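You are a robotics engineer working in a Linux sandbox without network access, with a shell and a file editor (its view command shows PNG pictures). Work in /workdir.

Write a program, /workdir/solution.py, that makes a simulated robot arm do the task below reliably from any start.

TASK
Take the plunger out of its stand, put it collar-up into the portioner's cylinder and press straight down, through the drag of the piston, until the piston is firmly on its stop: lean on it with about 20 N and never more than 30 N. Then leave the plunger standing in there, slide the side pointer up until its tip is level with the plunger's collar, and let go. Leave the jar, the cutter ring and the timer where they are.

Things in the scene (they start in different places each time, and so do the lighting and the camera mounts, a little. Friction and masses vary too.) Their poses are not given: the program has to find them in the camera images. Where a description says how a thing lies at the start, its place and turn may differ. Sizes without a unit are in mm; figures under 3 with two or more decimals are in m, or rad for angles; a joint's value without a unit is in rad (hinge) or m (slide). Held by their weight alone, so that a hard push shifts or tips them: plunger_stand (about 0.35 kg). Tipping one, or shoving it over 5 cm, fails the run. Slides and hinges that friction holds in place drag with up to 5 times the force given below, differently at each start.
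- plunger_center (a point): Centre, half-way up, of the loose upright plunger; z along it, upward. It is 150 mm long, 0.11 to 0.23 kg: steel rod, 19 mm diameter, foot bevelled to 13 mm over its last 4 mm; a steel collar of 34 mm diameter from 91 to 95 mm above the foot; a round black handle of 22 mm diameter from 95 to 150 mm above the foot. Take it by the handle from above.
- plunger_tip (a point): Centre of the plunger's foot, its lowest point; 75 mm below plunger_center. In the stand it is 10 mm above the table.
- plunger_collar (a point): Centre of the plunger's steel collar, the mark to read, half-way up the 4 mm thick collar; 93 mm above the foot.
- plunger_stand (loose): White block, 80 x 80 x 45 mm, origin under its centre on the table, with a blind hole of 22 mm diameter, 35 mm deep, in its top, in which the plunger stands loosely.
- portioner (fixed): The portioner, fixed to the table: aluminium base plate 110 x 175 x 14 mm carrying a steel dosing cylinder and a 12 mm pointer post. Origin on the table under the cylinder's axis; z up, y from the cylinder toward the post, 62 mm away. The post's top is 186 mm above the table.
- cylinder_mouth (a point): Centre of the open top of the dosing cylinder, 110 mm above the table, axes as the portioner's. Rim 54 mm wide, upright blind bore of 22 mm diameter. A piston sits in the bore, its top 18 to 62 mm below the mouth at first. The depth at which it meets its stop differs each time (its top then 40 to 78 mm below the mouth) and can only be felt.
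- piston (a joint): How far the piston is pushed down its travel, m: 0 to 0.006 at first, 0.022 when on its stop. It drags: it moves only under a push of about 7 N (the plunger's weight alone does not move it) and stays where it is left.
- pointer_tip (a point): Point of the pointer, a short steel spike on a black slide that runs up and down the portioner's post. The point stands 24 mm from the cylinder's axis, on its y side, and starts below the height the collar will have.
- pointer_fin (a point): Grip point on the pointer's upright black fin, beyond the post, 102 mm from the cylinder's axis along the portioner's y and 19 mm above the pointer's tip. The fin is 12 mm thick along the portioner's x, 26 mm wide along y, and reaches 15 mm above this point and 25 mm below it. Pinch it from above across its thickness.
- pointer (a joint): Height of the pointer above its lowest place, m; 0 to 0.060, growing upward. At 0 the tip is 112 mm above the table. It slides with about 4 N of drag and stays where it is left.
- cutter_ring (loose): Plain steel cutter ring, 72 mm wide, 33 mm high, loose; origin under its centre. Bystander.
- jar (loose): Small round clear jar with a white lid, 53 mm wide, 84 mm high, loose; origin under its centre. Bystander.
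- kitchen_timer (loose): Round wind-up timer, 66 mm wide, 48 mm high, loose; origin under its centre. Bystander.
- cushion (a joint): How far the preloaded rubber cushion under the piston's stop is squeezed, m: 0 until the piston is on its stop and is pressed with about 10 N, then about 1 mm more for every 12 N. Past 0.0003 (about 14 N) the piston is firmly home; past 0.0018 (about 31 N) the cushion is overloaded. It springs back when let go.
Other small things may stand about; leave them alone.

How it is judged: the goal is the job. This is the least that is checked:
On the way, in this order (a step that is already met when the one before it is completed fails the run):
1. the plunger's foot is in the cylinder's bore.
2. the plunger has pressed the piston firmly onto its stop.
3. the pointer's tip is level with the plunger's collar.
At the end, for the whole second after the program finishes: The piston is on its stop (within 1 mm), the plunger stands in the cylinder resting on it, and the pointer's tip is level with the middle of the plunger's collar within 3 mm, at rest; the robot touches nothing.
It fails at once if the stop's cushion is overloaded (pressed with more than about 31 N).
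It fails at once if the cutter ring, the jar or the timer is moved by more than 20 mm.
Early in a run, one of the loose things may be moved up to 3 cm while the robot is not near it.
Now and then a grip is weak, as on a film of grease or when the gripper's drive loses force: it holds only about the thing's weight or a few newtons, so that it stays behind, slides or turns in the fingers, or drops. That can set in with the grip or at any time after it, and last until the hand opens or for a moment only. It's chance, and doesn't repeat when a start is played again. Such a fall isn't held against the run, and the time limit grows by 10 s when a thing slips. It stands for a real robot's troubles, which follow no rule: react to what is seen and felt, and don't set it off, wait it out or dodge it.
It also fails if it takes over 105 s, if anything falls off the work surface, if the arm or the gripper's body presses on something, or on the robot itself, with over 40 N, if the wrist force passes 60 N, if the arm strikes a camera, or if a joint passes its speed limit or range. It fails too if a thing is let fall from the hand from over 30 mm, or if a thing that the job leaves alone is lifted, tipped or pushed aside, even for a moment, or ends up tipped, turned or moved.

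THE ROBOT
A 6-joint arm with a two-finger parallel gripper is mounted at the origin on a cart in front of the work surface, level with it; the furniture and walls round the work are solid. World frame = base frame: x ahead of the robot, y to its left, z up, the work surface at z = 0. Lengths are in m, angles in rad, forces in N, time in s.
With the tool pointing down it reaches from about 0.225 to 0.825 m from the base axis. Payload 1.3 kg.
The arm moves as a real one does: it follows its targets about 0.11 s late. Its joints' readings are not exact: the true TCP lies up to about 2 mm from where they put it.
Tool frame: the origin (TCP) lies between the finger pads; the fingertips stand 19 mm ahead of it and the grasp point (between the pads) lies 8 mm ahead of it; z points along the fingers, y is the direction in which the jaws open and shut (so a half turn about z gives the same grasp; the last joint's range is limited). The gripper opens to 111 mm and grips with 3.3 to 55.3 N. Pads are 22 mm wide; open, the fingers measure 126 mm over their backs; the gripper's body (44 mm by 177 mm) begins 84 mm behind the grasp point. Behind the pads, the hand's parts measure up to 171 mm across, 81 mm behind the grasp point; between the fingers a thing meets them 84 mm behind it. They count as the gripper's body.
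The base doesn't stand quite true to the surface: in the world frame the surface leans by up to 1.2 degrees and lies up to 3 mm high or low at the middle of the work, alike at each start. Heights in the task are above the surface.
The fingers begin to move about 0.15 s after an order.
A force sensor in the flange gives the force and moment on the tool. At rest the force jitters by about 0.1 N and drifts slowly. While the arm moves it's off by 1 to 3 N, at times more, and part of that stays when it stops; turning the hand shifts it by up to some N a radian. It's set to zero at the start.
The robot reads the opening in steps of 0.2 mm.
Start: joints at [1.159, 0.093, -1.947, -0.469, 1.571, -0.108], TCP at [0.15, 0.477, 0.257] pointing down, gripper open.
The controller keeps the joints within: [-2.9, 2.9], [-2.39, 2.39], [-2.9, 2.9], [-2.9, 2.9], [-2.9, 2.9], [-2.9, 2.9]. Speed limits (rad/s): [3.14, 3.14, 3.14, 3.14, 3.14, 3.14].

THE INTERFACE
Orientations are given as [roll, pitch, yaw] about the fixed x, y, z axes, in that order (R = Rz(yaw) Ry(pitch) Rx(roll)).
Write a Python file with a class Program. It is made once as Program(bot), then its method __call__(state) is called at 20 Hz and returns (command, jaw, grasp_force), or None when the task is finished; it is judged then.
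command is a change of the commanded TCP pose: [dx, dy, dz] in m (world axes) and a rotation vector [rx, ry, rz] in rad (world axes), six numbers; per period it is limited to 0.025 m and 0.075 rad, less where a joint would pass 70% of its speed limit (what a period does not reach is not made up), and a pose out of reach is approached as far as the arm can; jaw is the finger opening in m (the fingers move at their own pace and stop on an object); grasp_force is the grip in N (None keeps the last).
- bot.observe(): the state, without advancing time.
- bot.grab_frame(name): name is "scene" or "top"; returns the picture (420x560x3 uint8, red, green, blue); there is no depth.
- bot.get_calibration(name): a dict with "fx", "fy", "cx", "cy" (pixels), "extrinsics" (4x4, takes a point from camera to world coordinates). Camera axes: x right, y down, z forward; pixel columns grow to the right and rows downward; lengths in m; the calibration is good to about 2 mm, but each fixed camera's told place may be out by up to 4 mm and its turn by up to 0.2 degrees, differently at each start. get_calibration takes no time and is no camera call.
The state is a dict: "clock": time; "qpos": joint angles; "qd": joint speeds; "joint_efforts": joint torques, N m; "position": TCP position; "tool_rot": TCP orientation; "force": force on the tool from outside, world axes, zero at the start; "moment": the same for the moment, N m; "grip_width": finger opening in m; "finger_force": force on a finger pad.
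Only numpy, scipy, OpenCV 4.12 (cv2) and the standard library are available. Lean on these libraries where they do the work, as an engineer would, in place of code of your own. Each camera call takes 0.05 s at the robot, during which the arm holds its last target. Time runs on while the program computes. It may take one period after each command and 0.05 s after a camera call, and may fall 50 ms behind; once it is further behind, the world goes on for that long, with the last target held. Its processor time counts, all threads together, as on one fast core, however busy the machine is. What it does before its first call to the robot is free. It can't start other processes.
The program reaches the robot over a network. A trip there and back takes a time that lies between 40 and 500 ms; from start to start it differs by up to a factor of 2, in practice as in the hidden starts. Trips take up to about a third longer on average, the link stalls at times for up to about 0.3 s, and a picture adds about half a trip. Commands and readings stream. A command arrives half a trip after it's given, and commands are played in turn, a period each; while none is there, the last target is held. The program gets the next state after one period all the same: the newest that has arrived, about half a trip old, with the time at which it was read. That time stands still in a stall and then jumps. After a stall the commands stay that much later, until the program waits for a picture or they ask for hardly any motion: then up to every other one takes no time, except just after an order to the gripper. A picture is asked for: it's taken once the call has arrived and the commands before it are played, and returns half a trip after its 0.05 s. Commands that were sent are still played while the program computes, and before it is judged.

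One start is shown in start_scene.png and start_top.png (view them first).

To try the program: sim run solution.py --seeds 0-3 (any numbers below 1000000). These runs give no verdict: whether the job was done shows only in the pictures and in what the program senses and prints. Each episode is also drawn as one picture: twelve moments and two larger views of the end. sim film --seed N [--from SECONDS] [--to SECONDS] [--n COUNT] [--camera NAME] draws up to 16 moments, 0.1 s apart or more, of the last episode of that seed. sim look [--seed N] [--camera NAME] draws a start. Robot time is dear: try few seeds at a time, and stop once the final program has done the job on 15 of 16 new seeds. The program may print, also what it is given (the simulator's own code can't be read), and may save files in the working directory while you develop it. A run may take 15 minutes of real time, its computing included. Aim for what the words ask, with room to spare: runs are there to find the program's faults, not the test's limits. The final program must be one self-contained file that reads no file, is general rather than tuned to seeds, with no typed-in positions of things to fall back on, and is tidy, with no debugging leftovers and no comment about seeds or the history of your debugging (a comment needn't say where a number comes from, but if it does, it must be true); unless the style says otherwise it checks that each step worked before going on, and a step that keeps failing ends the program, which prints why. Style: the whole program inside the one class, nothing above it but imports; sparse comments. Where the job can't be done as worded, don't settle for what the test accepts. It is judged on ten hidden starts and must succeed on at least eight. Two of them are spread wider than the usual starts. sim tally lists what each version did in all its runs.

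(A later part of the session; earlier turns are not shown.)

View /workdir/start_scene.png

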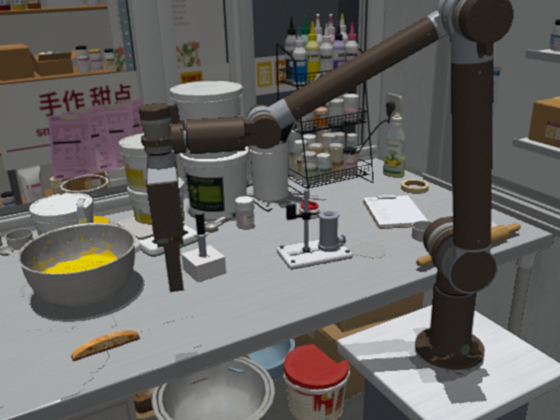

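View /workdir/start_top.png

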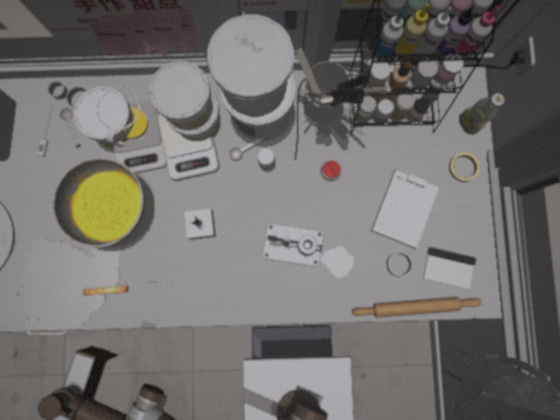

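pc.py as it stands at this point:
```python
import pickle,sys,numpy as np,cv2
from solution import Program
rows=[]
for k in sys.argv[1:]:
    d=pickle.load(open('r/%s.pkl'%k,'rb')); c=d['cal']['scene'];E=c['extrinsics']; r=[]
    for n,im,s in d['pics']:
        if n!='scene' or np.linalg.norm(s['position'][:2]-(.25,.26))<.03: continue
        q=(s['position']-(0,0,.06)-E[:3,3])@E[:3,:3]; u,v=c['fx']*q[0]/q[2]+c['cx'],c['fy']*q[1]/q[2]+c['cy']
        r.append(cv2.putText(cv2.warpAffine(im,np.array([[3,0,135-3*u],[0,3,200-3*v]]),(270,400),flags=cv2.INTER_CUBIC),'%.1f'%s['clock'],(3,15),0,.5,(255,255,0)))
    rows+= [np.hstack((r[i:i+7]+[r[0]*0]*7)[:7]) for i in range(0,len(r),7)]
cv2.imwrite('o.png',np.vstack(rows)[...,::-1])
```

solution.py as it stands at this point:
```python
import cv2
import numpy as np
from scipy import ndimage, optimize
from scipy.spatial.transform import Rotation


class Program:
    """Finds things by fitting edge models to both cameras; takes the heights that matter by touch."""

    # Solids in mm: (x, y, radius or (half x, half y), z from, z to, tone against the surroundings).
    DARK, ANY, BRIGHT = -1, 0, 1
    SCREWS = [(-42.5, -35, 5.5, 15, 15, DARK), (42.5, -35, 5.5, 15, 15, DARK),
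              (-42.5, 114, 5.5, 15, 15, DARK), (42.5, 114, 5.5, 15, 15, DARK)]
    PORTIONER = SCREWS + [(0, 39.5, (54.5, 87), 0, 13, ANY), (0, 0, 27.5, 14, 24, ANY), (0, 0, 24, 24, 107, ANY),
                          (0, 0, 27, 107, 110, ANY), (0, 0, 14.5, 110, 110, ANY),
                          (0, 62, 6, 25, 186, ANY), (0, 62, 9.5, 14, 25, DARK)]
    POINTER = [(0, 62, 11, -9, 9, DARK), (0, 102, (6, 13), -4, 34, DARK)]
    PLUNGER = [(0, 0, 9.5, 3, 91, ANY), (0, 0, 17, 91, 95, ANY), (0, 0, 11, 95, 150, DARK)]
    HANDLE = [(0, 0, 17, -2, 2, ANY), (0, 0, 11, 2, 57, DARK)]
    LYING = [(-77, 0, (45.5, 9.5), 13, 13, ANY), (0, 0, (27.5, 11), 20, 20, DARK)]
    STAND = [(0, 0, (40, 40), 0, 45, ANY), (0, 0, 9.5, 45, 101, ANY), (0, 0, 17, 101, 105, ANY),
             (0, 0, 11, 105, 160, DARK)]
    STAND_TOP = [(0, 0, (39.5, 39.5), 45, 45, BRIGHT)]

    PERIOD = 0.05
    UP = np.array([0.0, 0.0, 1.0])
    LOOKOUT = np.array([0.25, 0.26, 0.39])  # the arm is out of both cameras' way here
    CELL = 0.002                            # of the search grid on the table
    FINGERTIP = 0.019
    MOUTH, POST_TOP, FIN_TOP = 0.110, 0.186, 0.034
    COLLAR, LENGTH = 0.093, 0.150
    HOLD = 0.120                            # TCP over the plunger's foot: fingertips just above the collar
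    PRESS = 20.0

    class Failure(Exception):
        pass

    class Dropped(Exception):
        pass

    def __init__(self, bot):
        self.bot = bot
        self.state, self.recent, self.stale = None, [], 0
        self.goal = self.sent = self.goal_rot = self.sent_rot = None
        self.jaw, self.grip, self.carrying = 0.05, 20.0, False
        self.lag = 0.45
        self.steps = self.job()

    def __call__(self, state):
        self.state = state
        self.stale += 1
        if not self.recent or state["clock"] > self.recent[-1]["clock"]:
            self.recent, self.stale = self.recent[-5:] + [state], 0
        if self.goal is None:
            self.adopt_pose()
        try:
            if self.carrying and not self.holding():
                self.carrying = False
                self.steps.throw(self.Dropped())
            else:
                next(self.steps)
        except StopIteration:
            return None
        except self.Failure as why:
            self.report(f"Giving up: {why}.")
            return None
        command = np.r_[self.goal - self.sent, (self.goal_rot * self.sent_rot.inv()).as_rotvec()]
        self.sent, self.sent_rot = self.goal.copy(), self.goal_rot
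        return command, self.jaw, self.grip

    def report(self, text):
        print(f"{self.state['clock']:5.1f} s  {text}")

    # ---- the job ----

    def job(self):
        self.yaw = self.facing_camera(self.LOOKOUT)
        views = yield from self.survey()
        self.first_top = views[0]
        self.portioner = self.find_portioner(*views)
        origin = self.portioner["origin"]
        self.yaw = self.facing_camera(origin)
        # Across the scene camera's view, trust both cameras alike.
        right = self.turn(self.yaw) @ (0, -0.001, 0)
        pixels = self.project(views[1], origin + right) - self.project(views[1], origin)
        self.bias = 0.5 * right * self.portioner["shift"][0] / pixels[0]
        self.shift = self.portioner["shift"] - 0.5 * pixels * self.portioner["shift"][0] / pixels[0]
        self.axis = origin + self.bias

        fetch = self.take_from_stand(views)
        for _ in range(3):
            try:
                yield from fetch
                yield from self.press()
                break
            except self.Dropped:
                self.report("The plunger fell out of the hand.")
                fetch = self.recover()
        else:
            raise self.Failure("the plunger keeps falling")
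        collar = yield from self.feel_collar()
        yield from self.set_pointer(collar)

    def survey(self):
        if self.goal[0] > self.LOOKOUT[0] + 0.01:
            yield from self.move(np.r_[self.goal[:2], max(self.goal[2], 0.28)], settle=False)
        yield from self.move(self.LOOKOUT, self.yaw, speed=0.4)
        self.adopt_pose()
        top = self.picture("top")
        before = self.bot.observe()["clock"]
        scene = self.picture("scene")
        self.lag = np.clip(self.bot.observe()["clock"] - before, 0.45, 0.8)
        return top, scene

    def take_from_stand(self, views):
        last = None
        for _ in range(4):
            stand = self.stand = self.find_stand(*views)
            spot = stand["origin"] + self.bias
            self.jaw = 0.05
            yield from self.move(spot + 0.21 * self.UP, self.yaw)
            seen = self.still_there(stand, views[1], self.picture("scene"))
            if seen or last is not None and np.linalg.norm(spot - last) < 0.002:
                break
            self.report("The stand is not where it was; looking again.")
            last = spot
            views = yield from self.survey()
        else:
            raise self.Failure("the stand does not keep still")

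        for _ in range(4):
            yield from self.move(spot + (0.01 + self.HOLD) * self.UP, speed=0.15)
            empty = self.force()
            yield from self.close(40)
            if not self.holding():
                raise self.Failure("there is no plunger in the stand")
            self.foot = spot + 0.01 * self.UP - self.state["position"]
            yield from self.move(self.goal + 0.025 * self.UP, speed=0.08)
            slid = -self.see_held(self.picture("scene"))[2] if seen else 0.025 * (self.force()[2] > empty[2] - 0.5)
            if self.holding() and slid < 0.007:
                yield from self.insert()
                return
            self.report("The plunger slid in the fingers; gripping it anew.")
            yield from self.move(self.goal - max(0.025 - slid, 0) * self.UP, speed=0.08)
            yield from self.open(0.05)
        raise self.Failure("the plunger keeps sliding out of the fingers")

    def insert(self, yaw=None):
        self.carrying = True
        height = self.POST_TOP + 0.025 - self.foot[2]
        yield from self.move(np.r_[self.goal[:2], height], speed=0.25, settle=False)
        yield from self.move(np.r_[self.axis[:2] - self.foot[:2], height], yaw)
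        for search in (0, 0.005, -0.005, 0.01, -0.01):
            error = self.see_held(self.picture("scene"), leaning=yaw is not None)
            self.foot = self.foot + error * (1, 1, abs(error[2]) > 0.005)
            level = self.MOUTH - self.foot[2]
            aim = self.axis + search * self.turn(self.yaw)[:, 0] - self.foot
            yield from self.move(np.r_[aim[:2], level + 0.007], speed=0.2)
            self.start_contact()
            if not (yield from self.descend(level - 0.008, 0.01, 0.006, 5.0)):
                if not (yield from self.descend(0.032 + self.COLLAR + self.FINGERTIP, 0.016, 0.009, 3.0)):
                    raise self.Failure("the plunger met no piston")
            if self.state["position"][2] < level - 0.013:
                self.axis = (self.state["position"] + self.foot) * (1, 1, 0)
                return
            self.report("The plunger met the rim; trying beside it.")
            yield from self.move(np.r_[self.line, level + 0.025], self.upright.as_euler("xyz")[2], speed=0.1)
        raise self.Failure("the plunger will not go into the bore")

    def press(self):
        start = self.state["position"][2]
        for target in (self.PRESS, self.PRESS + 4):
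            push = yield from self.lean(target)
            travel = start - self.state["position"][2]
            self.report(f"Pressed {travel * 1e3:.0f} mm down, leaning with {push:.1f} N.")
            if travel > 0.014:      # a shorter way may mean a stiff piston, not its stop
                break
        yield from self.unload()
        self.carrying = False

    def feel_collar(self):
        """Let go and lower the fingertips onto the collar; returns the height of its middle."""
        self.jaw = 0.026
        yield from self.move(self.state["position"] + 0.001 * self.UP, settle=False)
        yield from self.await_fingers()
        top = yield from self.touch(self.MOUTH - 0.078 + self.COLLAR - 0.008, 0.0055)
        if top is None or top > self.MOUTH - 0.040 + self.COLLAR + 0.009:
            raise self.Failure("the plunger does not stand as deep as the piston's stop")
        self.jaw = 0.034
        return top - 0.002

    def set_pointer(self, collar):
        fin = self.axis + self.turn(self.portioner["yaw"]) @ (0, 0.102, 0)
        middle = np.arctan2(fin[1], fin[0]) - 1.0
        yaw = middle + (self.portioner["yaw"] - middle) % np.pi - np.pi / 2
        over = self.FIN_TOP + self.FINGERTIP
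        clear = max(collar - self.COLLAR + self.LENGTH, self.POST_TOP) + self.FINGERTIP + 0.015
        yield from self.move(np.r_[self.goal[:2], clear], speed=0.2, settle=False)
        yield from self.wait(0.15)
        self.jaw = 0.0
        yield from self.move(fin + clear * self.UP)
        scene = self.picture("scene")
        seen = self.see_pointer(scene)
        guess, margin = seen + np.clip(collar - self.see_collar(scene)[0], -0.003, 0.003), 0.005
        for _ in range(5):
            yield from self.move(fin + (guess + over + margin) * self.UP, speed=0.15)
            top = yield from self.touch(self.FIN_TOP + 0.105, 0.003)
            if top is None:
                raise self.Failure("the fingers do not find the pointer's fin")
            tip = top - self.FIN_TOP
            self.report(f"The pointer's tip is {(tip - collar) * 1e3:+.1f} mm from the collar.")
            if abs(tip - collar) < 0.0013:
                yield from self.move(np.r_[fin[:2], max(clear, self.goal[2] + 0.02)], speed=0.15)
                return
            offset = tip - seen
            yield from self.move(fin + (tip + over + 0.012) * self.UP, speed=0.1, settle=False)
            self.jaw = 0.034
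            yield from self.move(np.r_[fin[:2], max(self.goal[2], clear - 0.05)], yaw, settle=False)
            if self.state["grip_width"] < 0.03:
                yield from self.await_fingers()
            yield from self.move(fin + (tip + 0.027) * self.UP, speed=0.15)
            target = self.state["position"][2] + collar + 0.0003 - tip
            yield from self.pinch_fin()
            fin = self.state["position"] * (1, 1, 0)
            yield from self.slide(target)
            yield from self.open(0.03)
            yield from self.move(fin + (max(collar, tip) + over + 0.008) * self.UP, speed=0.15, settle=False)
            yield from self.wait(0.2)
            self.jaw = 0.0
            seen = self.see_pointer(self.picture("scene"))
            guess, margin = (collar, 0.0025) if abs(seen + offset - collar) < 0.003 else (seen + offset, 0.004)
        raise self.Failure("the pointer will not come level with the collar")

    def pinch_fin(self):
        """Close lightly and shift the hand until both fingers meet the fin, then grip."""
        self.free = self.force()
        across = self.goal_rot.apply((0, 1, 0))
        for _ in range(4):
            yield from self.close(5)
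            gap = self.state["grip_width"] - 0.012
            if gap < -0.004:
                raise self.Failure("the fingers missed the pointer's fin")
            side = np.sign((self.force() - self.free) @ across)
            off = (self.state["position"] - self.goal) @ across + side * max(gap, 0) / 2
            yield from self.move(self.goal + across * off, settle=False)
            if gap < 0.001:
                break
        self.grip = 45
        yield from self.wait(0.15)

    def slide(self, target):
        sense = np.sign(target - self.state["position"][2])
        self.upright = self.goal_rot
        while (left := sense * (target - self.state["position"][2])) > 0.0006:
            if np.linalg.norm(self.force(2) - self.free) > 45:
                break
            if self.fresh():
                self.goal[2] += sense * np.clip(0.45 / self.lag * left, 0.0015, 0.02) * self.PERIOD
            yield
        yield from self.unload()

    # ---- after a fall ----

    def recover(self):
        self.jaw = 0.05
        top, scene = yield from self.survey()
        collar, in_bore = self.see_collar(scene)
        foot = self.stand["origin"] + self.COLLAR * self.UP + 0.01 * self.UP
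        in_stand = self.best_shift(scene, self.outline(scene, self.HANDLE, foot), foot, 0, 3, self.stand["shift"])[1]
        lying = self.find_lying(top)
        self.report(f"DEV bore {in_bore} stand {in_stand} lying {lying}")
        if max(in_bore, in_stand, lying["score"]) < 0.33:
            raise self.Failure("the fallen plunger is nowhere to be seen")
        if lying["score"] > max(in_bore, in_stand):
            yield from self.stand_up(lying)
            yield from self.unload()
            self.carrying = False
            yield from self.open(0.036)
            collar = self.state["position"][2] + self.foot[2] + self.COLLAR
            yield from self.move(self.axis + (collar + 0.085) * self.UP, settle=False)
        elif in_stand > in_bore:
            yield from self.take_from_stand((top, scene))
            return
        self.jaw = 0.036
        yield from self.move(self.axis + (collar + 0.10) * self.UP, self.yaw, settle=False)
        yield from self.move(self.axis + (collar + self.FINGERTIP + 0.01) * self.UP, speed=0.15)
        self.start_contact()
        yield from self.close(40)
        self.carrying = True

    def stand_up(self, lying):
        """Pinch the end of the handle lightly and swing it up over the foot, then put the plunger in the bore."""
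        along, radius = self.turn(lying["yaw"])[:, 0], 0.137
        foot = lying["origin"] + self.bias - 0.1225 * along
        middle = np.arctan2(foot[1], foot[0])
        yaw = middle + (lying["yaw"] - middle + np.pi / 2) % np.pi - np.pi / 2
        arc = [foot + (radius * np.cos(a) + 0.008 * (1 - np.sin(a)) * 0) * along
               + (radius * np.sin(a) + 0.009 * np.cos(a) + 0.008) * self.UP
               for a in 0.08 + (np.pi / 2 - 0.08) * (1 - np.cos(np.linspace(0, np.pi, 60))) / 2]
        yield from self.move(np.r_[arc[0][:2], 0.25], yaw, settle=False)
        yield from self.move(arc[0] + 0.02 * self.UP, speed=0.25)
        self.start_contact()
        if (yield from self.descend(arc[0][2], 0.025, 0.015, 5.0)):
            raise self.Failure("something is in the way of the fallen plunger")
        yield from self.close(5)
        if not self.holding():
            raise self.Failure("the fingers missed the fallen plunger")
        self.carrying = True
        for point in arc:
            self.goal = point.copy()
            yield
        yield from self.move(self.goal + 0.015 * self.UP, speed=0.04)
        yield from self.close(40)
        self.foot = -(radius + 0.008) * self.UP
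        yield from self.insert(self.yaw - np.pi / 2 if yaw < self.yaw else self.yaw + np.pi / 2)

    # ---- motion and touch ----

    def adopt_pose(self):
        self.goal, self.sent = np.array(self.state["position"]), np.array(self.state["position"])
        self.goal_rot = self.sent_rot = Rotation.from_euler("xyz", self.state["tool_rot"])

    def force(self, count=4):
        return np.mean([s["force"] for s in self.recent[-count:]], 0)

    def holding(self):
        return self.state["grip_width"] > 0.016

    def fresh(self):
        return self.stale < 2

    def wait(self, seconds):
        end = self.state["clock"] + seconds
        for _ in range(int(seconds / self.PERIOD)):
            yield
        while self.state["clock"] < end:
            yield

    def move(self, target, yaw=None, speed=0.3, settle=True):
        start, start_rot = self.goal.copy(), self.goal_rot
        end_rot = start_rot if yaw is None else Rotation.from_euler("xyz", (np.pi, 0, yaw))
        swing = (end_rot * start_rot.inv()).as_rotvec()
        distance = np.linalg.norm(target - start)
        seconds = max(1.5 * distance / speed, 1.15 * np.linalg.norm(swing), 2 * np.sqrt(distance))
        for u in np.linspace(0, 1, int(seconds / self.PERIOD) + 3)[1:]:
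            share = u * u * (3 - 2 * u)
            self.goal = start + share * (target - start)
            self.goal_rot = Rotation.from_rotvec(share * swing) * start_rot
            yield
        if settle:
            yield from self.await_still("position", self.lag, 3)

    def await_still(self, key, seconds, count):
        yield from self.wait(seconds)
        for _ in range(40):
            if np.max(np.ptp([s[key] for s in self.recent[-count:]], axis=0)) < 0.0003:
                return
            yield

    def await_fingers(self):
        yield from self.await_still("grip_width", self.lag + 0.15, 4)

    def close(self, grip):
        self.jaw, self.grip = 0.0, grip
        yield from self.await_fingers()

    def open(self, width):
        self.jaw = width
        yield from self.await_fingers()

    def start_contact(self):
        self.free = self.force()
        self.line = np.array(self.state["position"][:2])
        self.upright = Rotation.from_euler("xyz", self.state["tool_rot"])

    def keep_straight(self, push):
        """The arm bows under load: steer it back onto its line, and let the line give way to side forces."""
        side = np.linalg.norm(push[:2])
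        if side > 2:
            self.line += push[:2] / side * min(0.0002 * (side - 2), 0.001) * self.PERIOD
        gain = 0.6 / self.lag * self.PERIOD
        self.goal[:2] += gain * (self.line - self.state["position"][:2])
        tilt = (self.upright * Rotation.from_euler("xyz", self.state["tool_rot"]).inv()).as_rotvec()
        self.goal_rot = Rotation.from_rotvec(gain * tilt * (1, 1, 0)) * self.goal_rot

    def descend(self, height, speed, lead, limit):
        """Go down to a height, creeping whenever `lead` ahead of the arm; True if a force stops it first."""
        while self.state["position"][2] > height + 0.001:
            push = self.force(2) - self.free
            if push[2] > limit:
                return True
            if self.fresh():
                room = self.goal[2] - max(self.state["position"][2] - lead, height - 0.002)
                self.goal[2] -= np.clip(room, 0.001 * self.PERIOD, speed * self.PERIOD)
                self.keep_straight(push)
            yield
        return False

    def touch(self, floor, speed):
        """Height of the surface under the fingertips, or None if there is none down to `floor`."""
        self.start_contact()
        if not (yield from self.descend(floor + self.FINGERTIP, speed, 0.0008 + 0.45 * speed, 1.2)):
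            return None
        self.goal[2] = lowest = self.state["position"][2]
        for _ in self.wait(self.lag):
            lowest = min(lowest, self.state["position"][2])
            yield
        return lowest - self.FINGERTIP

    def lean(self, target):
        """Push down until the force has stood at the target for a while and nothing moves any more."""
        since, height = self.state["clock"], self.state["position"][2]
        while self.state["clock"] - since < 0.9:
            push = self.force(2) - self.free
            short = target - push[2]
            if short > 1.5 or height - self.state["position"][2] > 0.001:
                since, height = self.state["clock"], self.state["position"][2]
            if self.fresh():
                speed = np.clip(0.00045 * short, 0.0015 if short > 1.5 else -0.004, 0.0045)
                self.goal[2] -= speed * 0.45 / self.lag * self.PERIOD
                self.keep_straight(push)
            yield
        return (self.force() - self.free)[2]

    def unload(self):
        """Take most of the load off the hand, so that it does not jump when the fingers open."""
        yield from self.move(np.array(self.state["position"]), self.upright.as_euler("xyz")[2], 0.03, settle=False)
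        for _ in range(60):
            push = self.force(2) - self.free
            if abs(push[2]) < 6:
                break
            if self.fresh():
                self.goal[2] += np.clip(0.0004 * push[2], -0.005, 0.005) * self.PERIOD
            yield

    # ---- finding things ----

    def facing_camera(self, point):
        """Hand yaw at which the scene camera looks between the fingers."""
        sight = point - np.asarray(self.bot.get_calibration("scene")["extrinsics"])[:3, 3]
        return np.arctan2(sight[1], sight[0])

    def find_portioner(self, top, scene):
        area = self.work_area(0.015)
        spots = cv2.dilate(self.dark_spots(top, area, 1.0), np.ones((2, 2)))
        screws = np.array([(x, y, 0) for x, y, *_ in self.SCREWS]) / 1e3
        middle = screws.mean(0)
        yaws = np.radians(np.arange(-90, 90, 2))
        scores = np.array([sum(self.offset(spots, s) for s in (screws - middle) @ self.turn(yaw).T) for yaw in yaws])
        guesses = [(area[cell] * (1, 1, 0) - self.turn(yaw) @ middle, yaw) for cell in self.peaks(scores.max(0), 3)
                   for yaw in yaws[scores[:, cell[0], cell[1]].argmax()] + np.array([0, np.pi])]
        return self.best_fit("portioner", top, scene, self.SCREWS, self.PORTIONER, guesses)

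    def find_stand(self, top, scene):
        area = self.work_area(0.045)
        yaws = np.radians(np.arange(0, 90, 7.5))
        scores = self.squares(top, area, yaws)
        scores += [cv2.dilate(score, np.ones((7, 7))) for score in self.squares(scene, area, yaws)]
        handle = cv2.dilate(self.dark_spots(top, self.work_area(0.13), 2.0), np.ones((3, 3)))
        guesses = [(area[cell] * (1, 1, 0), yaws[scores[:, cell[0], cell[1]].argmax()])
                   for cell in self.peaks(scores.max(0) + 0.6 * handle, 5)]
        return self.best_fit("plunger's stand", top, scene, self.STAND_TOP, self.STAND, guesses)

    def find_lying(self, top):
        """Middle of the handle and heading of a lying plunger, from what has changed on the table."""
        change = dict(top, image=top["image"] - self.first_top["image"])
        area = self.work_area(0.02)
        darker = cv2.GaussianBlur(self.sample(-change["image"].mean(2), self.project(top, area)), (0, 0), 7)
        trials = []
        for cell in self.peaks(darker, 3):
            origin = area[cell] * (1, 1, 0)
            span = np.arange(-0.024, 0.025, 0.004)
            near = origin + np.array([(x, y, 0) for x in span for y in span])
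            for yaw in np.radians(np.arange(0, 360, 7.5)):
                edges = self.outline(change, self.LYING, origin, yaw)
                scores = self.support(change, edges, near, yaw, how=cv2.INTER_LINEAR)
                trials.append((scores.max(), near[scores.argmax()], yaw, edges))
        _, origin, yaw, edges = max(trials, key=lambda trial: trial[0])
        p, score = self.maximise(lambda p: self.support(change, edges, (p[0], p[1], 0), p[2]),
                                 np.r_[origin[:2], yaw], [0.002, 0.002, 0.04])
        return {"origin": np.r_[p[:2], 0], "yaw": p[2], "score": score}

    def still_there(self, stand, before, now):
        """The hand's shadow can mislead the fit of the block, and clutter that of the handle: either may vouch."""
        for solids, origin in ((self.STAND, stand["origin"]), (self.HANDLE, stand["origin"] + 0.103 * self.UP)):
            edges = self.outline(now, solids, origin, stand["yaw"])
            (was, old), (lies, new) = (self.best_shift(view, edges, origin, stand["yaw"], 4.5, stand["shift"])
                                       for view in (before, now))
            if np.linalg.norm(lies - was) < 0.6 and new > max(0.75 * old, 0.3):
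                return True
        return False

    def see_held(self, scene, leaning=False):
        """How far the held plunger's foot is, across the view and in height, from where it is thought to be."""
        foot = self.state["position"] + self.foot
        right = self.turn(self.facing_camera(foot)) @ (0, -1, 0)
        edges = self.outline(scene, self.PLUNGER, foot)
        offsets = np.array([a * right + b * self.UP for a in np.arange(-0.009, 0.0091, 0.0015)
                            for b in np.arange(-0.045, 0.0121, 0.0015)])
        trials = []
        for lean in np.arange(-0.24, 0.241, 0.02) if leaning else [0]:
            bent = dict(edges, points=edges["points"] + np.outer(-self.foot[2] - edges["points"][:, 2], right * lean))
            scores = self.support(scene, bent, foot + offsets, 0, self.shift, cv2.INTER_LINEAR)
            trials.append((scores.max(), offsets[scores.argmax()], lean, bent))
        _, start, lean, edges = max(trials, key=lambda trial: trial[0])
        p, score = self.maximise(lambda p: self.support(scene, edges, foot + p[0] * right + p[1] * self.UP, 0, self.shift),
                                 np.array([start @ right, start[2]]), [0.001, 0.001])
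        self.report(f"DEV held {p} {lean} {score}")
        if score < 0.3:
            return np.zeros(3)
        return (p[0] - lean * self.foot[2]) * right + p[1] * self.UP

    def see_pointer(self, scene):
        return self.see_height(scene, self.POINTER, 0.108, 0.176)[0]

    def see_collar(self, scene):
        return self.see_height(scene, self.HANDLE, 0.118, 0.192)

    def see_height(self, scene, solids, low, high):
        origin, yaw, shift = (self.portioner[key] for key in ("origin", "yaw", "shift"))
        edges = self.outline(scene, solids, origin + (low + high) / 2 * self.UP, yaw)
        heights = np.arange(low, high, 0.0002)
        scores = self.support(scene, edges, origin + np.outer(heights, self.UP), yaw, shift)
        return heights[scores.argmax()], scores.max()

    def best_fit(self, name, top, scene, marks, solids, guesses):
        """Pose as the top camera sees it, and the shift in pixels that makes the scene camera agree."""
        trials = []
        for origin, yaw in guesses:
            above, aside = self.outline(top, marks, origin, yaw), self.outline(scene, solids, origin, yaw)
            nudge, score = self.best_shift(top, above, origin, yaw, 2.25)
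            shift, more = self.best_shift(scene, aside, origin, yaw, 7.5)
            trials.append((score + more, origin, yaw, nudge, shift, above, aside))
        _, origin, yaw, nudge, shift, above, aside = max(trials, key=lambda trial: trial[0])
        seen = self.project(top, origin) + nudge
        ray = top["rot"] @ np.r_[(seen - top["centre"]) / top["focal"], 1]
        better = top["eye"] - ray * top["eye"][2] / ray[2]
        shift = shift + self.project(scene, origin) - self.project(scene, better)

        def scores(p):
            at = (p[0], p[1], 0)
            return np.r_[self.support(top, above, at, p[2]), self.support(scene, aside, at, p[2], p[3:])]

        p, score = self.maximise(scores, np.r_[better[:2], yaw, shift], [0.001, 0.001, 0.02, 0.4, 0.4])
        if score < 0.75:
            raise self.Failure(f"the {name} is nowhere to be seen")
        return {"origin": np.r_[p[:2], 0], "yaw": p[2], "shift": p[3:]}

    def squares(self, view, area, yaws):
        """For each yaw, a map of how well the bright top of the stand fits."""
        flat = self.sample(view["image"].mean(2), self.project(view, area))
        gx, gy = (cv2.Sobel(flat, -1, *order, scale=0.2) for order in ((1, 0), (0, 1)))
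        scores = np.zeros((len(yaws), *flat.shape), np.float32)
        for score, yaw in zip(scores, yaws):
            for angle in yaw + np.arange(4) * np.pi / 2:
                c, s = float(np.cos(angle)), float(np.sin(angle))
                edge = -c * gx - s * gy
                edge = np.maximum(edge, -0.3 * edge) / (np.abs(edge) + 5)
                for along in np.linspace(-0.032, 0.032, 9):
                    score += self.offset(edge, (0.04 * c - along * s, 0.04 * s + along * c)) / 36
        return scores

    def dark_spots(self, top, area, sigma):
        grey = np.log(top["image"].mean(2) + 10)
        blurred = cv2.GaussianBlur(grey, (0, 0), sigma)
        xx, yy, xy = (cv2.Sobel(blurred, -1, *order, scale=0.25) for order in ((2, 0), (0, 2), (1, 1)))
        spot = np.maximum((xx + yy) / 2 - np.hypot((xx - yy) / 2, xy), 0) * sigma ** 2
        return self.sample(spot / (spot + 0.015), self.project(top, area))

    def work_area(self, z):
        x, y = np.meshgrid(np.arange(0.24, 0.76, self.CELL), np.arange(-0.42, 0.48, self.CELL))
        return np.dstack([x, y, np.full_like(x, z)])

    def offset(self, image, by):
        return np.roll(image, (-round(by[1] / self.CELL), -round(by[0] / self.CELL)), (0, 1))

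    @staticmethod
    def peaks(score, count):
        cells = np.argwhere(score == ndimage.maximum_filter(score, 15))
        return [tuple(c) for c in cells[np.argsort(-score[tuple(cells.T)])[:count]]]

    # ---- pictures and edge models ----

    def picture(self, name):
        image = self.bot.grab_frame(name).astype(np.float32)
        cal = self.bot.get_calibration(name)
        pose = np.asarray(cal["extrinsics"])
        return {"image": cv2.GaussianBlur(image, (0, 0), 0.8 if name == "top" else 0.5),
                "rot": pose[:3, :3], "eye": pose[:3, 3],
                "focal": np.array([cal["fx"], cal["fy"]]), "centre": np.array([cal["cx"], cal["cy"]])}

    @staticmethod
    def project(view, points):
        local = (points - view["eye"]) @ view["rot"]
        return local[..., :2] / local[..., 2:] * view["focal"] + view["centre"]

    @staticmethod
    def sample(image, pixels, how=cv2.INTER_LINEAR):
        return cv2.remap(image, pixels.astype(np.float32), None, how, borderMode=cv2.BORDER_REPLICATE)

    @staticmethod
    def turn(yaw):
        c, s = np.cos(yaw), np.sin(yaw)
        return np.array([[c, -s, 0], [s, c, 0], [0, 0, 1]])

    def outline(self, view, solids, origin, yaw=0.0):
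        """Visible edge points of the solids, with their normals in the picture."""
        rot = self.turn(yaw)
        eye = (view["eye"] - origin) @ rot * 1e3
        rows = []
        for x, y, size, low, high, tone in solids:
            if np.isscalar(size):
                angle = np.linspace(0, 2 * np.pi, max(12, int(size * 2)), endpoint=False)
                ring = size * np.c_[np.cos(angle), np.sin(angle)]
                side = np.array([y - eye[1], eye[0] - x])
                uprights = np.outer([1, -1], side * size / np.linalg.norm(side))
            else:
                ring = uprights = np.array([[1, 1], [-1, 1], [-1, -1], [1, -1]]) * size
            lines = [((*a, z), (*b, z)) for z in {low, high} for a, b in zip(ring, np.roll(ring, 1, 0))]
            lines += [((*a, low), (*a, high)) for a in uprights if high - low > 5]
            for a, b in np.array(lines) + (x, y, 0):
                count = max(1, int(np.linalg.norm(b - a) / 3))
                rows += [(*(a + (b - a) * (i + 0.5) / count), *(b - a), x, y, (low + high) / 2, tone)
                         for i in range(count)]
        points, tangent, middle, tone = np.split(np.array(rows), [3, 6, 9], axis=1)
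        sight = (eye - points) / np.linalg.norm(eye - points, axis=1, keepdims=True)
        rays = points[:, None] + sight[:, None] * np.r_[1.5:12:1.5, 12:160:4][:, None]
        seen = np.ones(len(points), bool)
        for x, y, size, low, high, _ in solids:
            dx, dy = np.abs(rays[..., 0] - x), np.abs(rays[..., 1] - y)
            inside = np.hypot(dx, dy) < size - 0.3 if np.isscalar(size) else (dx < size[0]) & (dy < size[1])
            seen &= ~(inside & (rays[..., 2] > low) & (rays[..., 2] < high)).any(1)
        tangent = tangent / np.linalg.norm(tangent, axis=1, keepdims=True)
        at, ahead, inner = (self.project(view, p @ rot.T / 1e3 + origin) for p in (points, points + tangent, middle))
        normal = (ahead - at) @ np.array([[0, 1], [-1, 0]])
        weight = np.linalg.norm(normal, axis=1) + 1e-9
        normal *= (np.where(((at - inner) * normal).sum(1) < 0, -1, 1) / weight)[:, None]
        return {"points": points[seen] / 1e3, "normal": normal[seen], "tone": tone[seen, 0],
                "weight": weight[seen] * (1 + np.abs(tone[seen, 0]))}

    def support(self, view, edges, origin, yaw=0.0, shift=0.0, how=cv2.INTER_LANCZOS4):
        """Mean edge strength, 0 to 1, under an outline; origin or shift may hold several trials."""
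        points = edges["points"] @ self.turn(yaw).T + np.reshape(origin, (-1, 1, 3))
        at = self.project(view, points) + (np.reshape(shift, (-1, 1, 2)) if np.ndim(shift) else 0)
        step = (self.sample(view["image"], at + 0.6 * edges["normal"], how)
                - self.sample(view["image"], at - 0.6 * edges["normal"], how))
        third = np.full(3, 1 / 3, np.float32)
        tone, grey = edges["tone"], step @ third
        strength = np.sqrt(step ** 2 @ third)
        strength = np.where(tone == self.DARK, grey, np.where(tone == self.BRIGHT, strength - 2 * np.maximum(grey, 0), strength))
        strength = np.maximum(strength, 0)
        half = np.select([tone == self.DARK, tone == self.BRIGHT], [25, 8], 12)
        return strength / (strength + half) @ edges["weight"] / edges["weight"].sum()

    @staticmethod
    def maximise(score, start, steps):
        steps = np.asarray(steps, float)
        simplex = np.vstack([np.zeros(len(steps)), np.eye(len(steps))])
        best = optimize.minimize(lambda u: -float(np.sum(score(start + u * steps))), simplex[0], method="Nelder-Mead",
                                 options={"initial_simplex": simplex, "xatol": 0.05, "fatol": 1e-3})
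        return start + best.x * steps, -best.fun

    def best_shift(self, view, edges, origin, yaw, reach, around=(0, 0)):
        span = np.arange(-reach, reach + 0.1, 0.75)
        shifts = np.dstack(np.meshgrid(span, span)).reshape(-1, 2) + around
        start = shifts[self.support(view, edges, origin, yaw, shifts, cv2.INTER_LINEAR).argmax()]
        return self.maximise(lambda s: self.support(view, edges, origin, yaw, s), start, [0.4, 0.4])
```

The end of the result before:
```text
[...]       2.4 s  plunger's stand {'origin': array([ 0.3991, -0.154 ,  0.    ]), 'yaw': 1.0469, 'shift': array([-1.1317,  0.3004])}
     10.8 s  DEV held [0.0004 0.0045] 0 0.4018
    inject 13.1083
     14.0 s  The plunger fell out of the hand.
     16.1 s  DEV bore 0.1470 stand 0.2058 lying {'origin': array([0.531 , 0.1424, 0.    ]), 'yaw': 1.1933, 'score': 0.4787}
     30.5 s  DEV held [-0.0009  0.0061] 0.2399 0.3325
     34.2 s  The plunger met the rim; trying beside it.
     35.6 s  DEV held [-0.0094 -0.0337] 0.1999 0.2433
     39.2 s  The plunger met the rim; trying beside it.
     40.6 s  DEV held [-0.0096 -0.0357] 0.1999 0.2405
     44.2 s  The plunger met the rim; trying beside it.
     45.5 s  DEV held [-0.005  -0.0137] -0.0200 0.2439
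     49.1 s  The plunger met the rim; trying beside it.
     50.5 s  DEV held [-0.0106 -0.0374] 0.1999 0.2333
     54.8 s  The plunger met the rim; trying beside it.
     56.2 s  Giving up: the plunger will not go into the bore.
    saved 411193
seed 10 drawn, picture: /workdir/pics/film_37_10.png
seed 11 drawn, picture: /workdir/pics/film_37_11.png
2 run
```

```bash
cd /workdir; sim film --seed 10 --from 20 --to 35 --n 16; python3 pc.py 421865 411193
```

View /workdir/o.png

```text
picture: /workdir/pics/part_0_10.png
```

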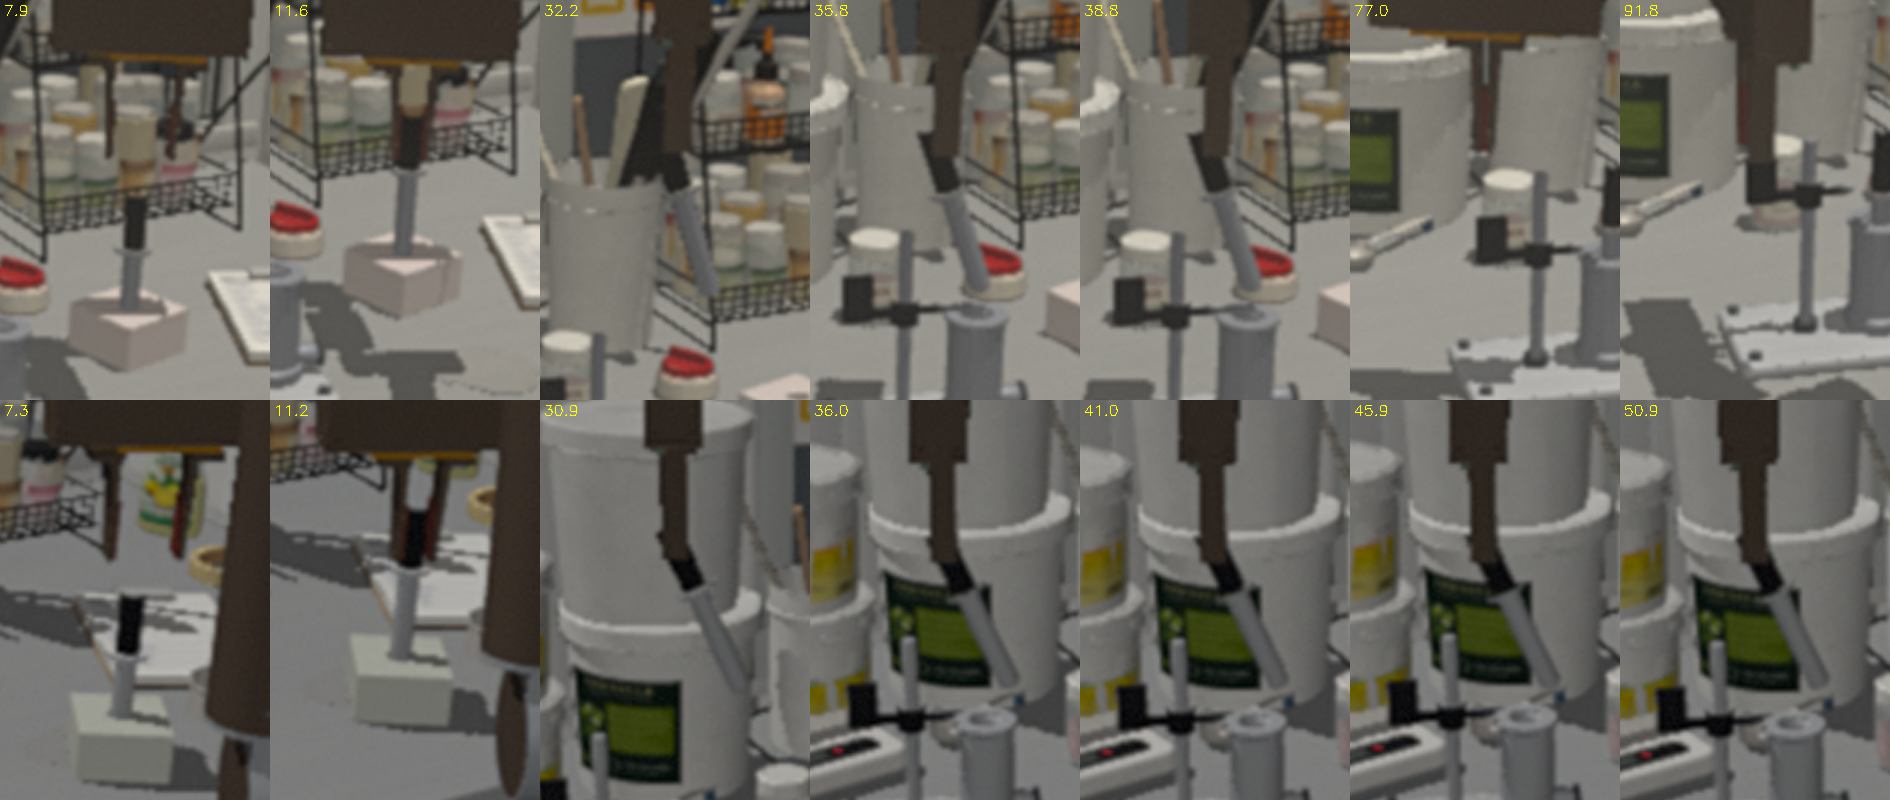

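```bash
cd /workdir; python3 - <<'E'
s=open('solution.py').read()
def sub(a,b,new):
    global s
    i=s.index(a); j=s.index(b,i); s=s[:i]+new+s[j:]
def rep(a,b):
    global s
    assert a in s,a
    s=s.replace(a,b)
sub('    def see_held','    def see_pointer','''    def see_held(self, scene):
        """How far the held plunger's foot is, across the view and in height, from where it is thought to be."""
        foot = self.state["position"] + self.foot
        error, score = self.fit_held(scene, self.outline(scene, self.PLUNGER, foot), foot, -0.045)
        self.report(f"DEV held {error} {score}")
        return error if score > 0.3 else np.zeros(3)

    def see_hanging(self, scene, radius):
        """Turn away from upright, about the line of sight, and foot of a plunger pinched `radius` from its foot."""
        pivot = self.state["position"] - 0.008 * self.UP
        edges = self.outline(scene, self.PLUNGER, pivot - radius * self.UP)
        edges = {key: value[edges["points"][:, 2] < 0.12] for key, value in edges.items()}
        trials = []
        for angle in np.arange(-0.7, 0.7, 0.025):
            lean = Rotation.from_rotvec(angle * self.turn(self.yaw)[:, 0])
            turned = dict(edges, points=lean.apply(edges["points"]), normal=edges["normal"] @ self.turn(-angle)[:2, :2])
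            foot = pivot - radius * lean.apply(self.UP)
            error, score = self.fit_held(scene, turned, foot, -0.015)
            trials.append((score, lean, foot + error))
        self.report(f"DEV hanging {np.round([t[0] for t in trials], 2)}")
        return max(trials, key=lambda trial: trial[0])[1:]

    def fit_held(self, scene, edges, foot, lowest):
        axes = np.array([self.turn(self.facing_camera(foot))[:, 1], self.UP])
        grid = np.array([(a, b) for a in np.arange(-9, 9.1, 1.5) / 1e3 for b in np.arange(lowest, 0.0121, 0.0015)])
        start = grid[self.support(scene, edges, foot + grid @ axes, 0, self.shift, cv2.INTER_LINEAR).argmax()]
        best, score = self.maximise(lambda p: self.support(scene, edges, foot + p @ axes, 0, self.shift),
                                    start, [0.001, 0.001])
        return best @ axes, score

''')
rep('''    def insert(self, yaw=None):
        self.carrying = True
        height = self.POST_TOP + 0.025 - self.foot[2]
        yield from self.move(np.r_[self.goal[:2], height], speed=0.25, settle=False)
        yield from self.move(np.r_[self.axis[:2] - self.foot[:2], height], yaw)
''','''    def carry(self, rot=None):
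        self.carrying = True
        height = self.POST_TOP + 0.025 - self.foot[2]
        yield from self.move(np.r_[self.goal[:2], height], speed=0.25, settle=False)
        yield from self.move(np.r_[self.axis[:2] - self.foot[:2], height], rot)

    def insert(self):
''')
rep('''                yield from self.insert()
                return''','''                yield from self.carry()
                yield from self.insert()
                return''')
rep(', leaning=yaw is not None','')
rep('self.upright.as_euler("xyz")[2]','self.upright')
rep('''    def move(self, target, yaw=None, speed=0.3, settle=True):
        start, start_rot = self.goal.copy(), self.goal_rot
        end_rot = start_rot if yaw is None else Rotation.from_euler("xyz", (np.pi, 0, yaw))
        swing = (end_rot * start_rot.inv()).as_rotvec()
''','''    @staticmethod
    def down(yaw):
        return Rotation.from_euler("xyz", (np.pi, 0, yaw))

    def move(self, target, rot=None, speed=0.3, settle=True):
        start, start_rot = self.goal.copy(), self.goal_rot
        swing = np.zeros(3) if rot is None else (rot * start_rot.inv()).as_rotvec()
''')
rep('self.LOOKOUT, self.yaw,','self.LOOKOUT, self.down(self.yaw),')
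rep('0.21 * self.UP, self.yaw)','0.21 * self.UP, self.down(self.yaw))')
rep('clear - 0.05)], yaw,','clear - 0.05)], self.down(yaw),')
rep('(collar + 0.10) * self.UP, self.yaw,','(collar + 0.10) * self.UP, self.down(self.yaw),')
rep('0.25], yaw, settle','0.25], self.down(yaw), settle')
rep('(radius * np.cos(a) + 0.008 * (1 - np.sin(a)) * 0) * along\n               + ','radius * np.cos(a) * along + ')
rep('''        yield from self.move(self.goal + 0.015 * self.UP, speed=0.04)
        yield from self.close(40)
        self.foot = -(radius + 0.008) * self.UP
        yield from self.insert(self.yaw - np.pi / 2 if yaw < self.yaw else self.yaw + np.pi / 2)
''','''        self.grip = 40
        yield from self.wait(0.3)
        self.foot = -(radius + 0.008) * self.UP
        yield from self.carry(self.down(self.yaw + np.copysign(np.pi / 2, yaw - self.yaw)))
        lean, foot = self.see_hanging(self.picture("scene"), radius)
        self.foot = lean.inv().apply(foot - self.state["position"])
        yield from self.carry(lean.inv() * self.goal_rot)
        yield from self.insert()
''')
rep("np.linspace(0, np.pi, 60)","np.linspace(0, np.pi, 50)")
open('solution.py','w').write(s)
E
cat > th.py <<'E'
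import pickle,numpy as np,time
from solution import Program
np.set_printoptions(precision=3,suppress=True,linewidth=250)
class B:
    def grab_frame(s,n): return s.im
    def get_calibration(s,n): return s.cal[n]
for k in ('421865','411193'):
    d=pickle.load(open(f'r/{k}.pkl','rb')); b=B(); b.cal=d['cal']; P=Program(b); P.__dict__.update(d['attrs'])
    for n,im,st in d['pics']:
        if 29<st['clock']<37:
            b.im=im;P.state=st;t=time.process_time(); l,f=P.see_hanging(P.picture('scene'),.137); print(l.magnitude(),f-st['position'],time.process_time()-t)
E
OMP_NUM_THREADS=1 python3 th.py
```

```text
 32.2 s  DEV hanging [0.42 0.42 0.42 0.4  0.38 0.36 0.35 0.35 0.35 0.34 0.34 0.33 0.33 0.33 0.36 0.47 0.46 0.44 0.4  0.37 0.36 0.35 0.37 0.38 0.38 0.37 0.37 0.38 0.36 0.37 0.37 0.36 0.36 0.34 0.33 0.32 0.31 0.3  0.3  0.3  0.3  0.29 0.28 0.27 0.26 0.26 0.21 0.21 0.25
 0.22 0.22 0.22 0.24 0.24 0.24 0.24]
0.32499999999999957 [-0.015 -0.028 -0.138] 0.5749206550000001
 35.8 s  DEV hanging [0.31 0.35 0.35 0.35 0.35 0.35 0.37 0.36 0.36 0.36 0.36 0.37 0.37 0.37 0.39 0.55 0.53 0.5  0.47 0.44 0.41 0.39 0.37 0.38 0.38 0.36 0.35 0.33 0.32 0.32 0.31 0.31 0.32 0.33 0.33 0.32 0.32 0.31 0.29 0.29 0.3  0.3  0.31 0.31 0.31 0.28 0.28 0.28 0.24
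 0.26 0.24 0.25 0.25 0.25 0.26 0.26]
0.32499999999999957 [-0.016 -0.028 -0.138] 0.5449221579999999
 30.9 s  DEV hanging [0.4  0.39 0.39 0.39 0.39 0.39 0.39 0.39 0.41 0.44 0.46 0.48 0.48 0.47 0.45 0.42 0.38 0.35 0.34 0.35 0.36 0.35 0.34 0.33 0.33 0.34 0.34 0.33 0.32 0.3  0.27 0.27 0.29 0.3  0.28 0.3  0.22 0.23 0.23 0.3  0.3  0.3  0.3  0.3  0.3  0.3  0.31 0.31 0.14
 0.26 0.26 0.26 0.27 0.13 0.13 0.14]
0.4249999999999997 [-0.02  -0.049 -0.129] 0.633967977
 36.0 s  DEV hanging [0.37 0.37 0.38 0.39 0.4  0.4  0.41 0.43 0.46 0.51 0.56 0.57 0.57 0.54 0.51 0.48 0.45 0.44 0.42 0.42 0.44 0.44 0.43 0.41 0.4  0.39 0.38 0.37 0.36 0.36 0.35 0.34 0.29 0.29 0.28 0.29 0.29 0.29 0.29 0.34 0.33 0.32 0.31 0.31 0.31 0.32 0.32 0.36 0.35
 0.34 0.35 0.35 0.34 0.34 0.34 0.34]
0.4249999999999997 [-0.021 -0.051 -0.133] 0.5682386249999998
```

```bash
cd /workdir; sed -i 's/np.arange(-9, 9.1, 1.5) \/ 1e3 for b in np.arange(lowest, 0.0121, 0.0015)\])/np.arange(-aside, aside, 0.0015) for b in np.arange(-below, 0.012, 0.0015)])/; s/def fit_held(self, scene, edges, foot, lowest)/def fit_held(self, scene, edges, foot, aside, below)/; s/foot, -0.045)/foot, 0.009, 0.045)/; s/foot, -0.015)/foot, 0.021, 0.015)/' solution.py; OMP_NUM_THREADS=1 python3 th.py | cut -c1-150; sed -i 's/self.turn(-angle)/self.turn(angle)/' solution.py;  OMP_NUM_THREADS=1 python3 th.py | cut -c1-150
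```

```text
 32.2 s  DEV hanging [0.42 0.42 0.41 0.42 0.43 0.43 0.43 0.42 0.42 0.42 0.42 0.41 0.42 0.43 0.46 0.47 0.46 0.44 0.4  0.37 0.36 0.36 0.37 0.38 0.38 0.3
 0.24 0.24 0.24 0.24 0.24 0.24 0.24]
0.32499999999999957 [-0.015 -0.028 -0.138] 0.8730736640000001
 35.8 s  DEV hanging [0.45 0.46 0.46 0.47 0.48 0.47 0.46 0.46 0.45 0.44 0.44 0.44 0.47 0.52 0.55 0.55 0.53 0.5  0.47 0.44 0.41 0.39 0.37 0.38 0.38 0.3
 0.29 0.28 0.29 0.29 0.28 0.29 0.28]
0.32499999999999957 [-0.016 -0.028 -0.138] 0.6918934419999998
 30.9 s  DEV hanging [0.4  0.39 0.39 0.39 0.39 0.39 0.39 0.39 0.41 0.44 0.46 0.48 0.48 0.47 0.45 0.42 0.38 0.35 0.34 0.35 0.36 0.35 0.34 0.33 0.33 0.3
 0.31 0.31 0.23 0.24 0.24 0.24 0.23]
0.4249999999999997 [-0.02  -0.049 -0.129] 1.1731203209999999
 36.0 s  DEV hanging [0.37 0.37 0.38 0.39 0.4  0.4  0.41 0.43 0.46 0.51 0.56 0.57 0.57 0.54 0.51 0.48 0.45 0.44 0.42 0.42 0.44 0.44 0.43 0.41 0.4  0.3
 0.35 0.35 0.35 0.35 0.35 0.34 0.33]
0.4249999999999997 [-0.021 -0.051 -0.133] 1.070191935
 32.2 s  DEV hanging [0.36 0.35 0.35 0.34 0.34 0.34 0.34 0.36 0.36 0.37 0.38 0.38 0.38 0.39 0.42 0.43 0.43 0.41 0.38 0.35 0.35 0.35 0.36 0.37 0.37 0.3
 0.21 0.2  0.21 0.21 0.21 0.22 0.22]
0.32499999999999957 [-0.015 -0.028 -0.138] 1.122626935
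 35.8 s  DEV hanging [0.29 0.31 0.32 0.33 0.35 0.35 0.34 0.35 0.36 0.37 0.37 0.38 0.42 0.46 0.5  0.51 0.5  0.47 0.44 0.42 0.39 0.39 0.37 0.37 0.37 0.3
 0.26 0.25 0.25 0.25 0.25 0.24 0.24]
0.32499999999999957 [-0.016 -0.028 -0.138] 0.8433746810000002
 30.9 s  DEV hanging [0.31 0.31 0.31 0.32 0.32 0.32 0.33 0.33 0.36 0.37 0.4  0.42 0.42 0.42 0.4  0.38 0.35 0.33 0.34 0.35 0.35 0.35 0.34 0.33 0.33 0.3
 0.26 0.26 0.25 0.18 0.18 0.22 0.23]
0.4249999999999997 [-0.02  -0.05  -0.132] 0.8578033470000004
 36.0 s  DEV hanging [0.28 0.29 0.3  0.32 0.32 0.33 0.34 0.36 0.39 0.44 0.49 0.51 0.51 0.48 0.46 0.44 0.42 0.4  0.39 0.4  0.42 0.43 0.42 0.39 0.39 0.3
 0.33 0.34 0.33 0.31 0.31 0.3  0.3 ]
0.4249999999999997 [-0.021 -0.051 -0.133] 0.7694686859999997
```

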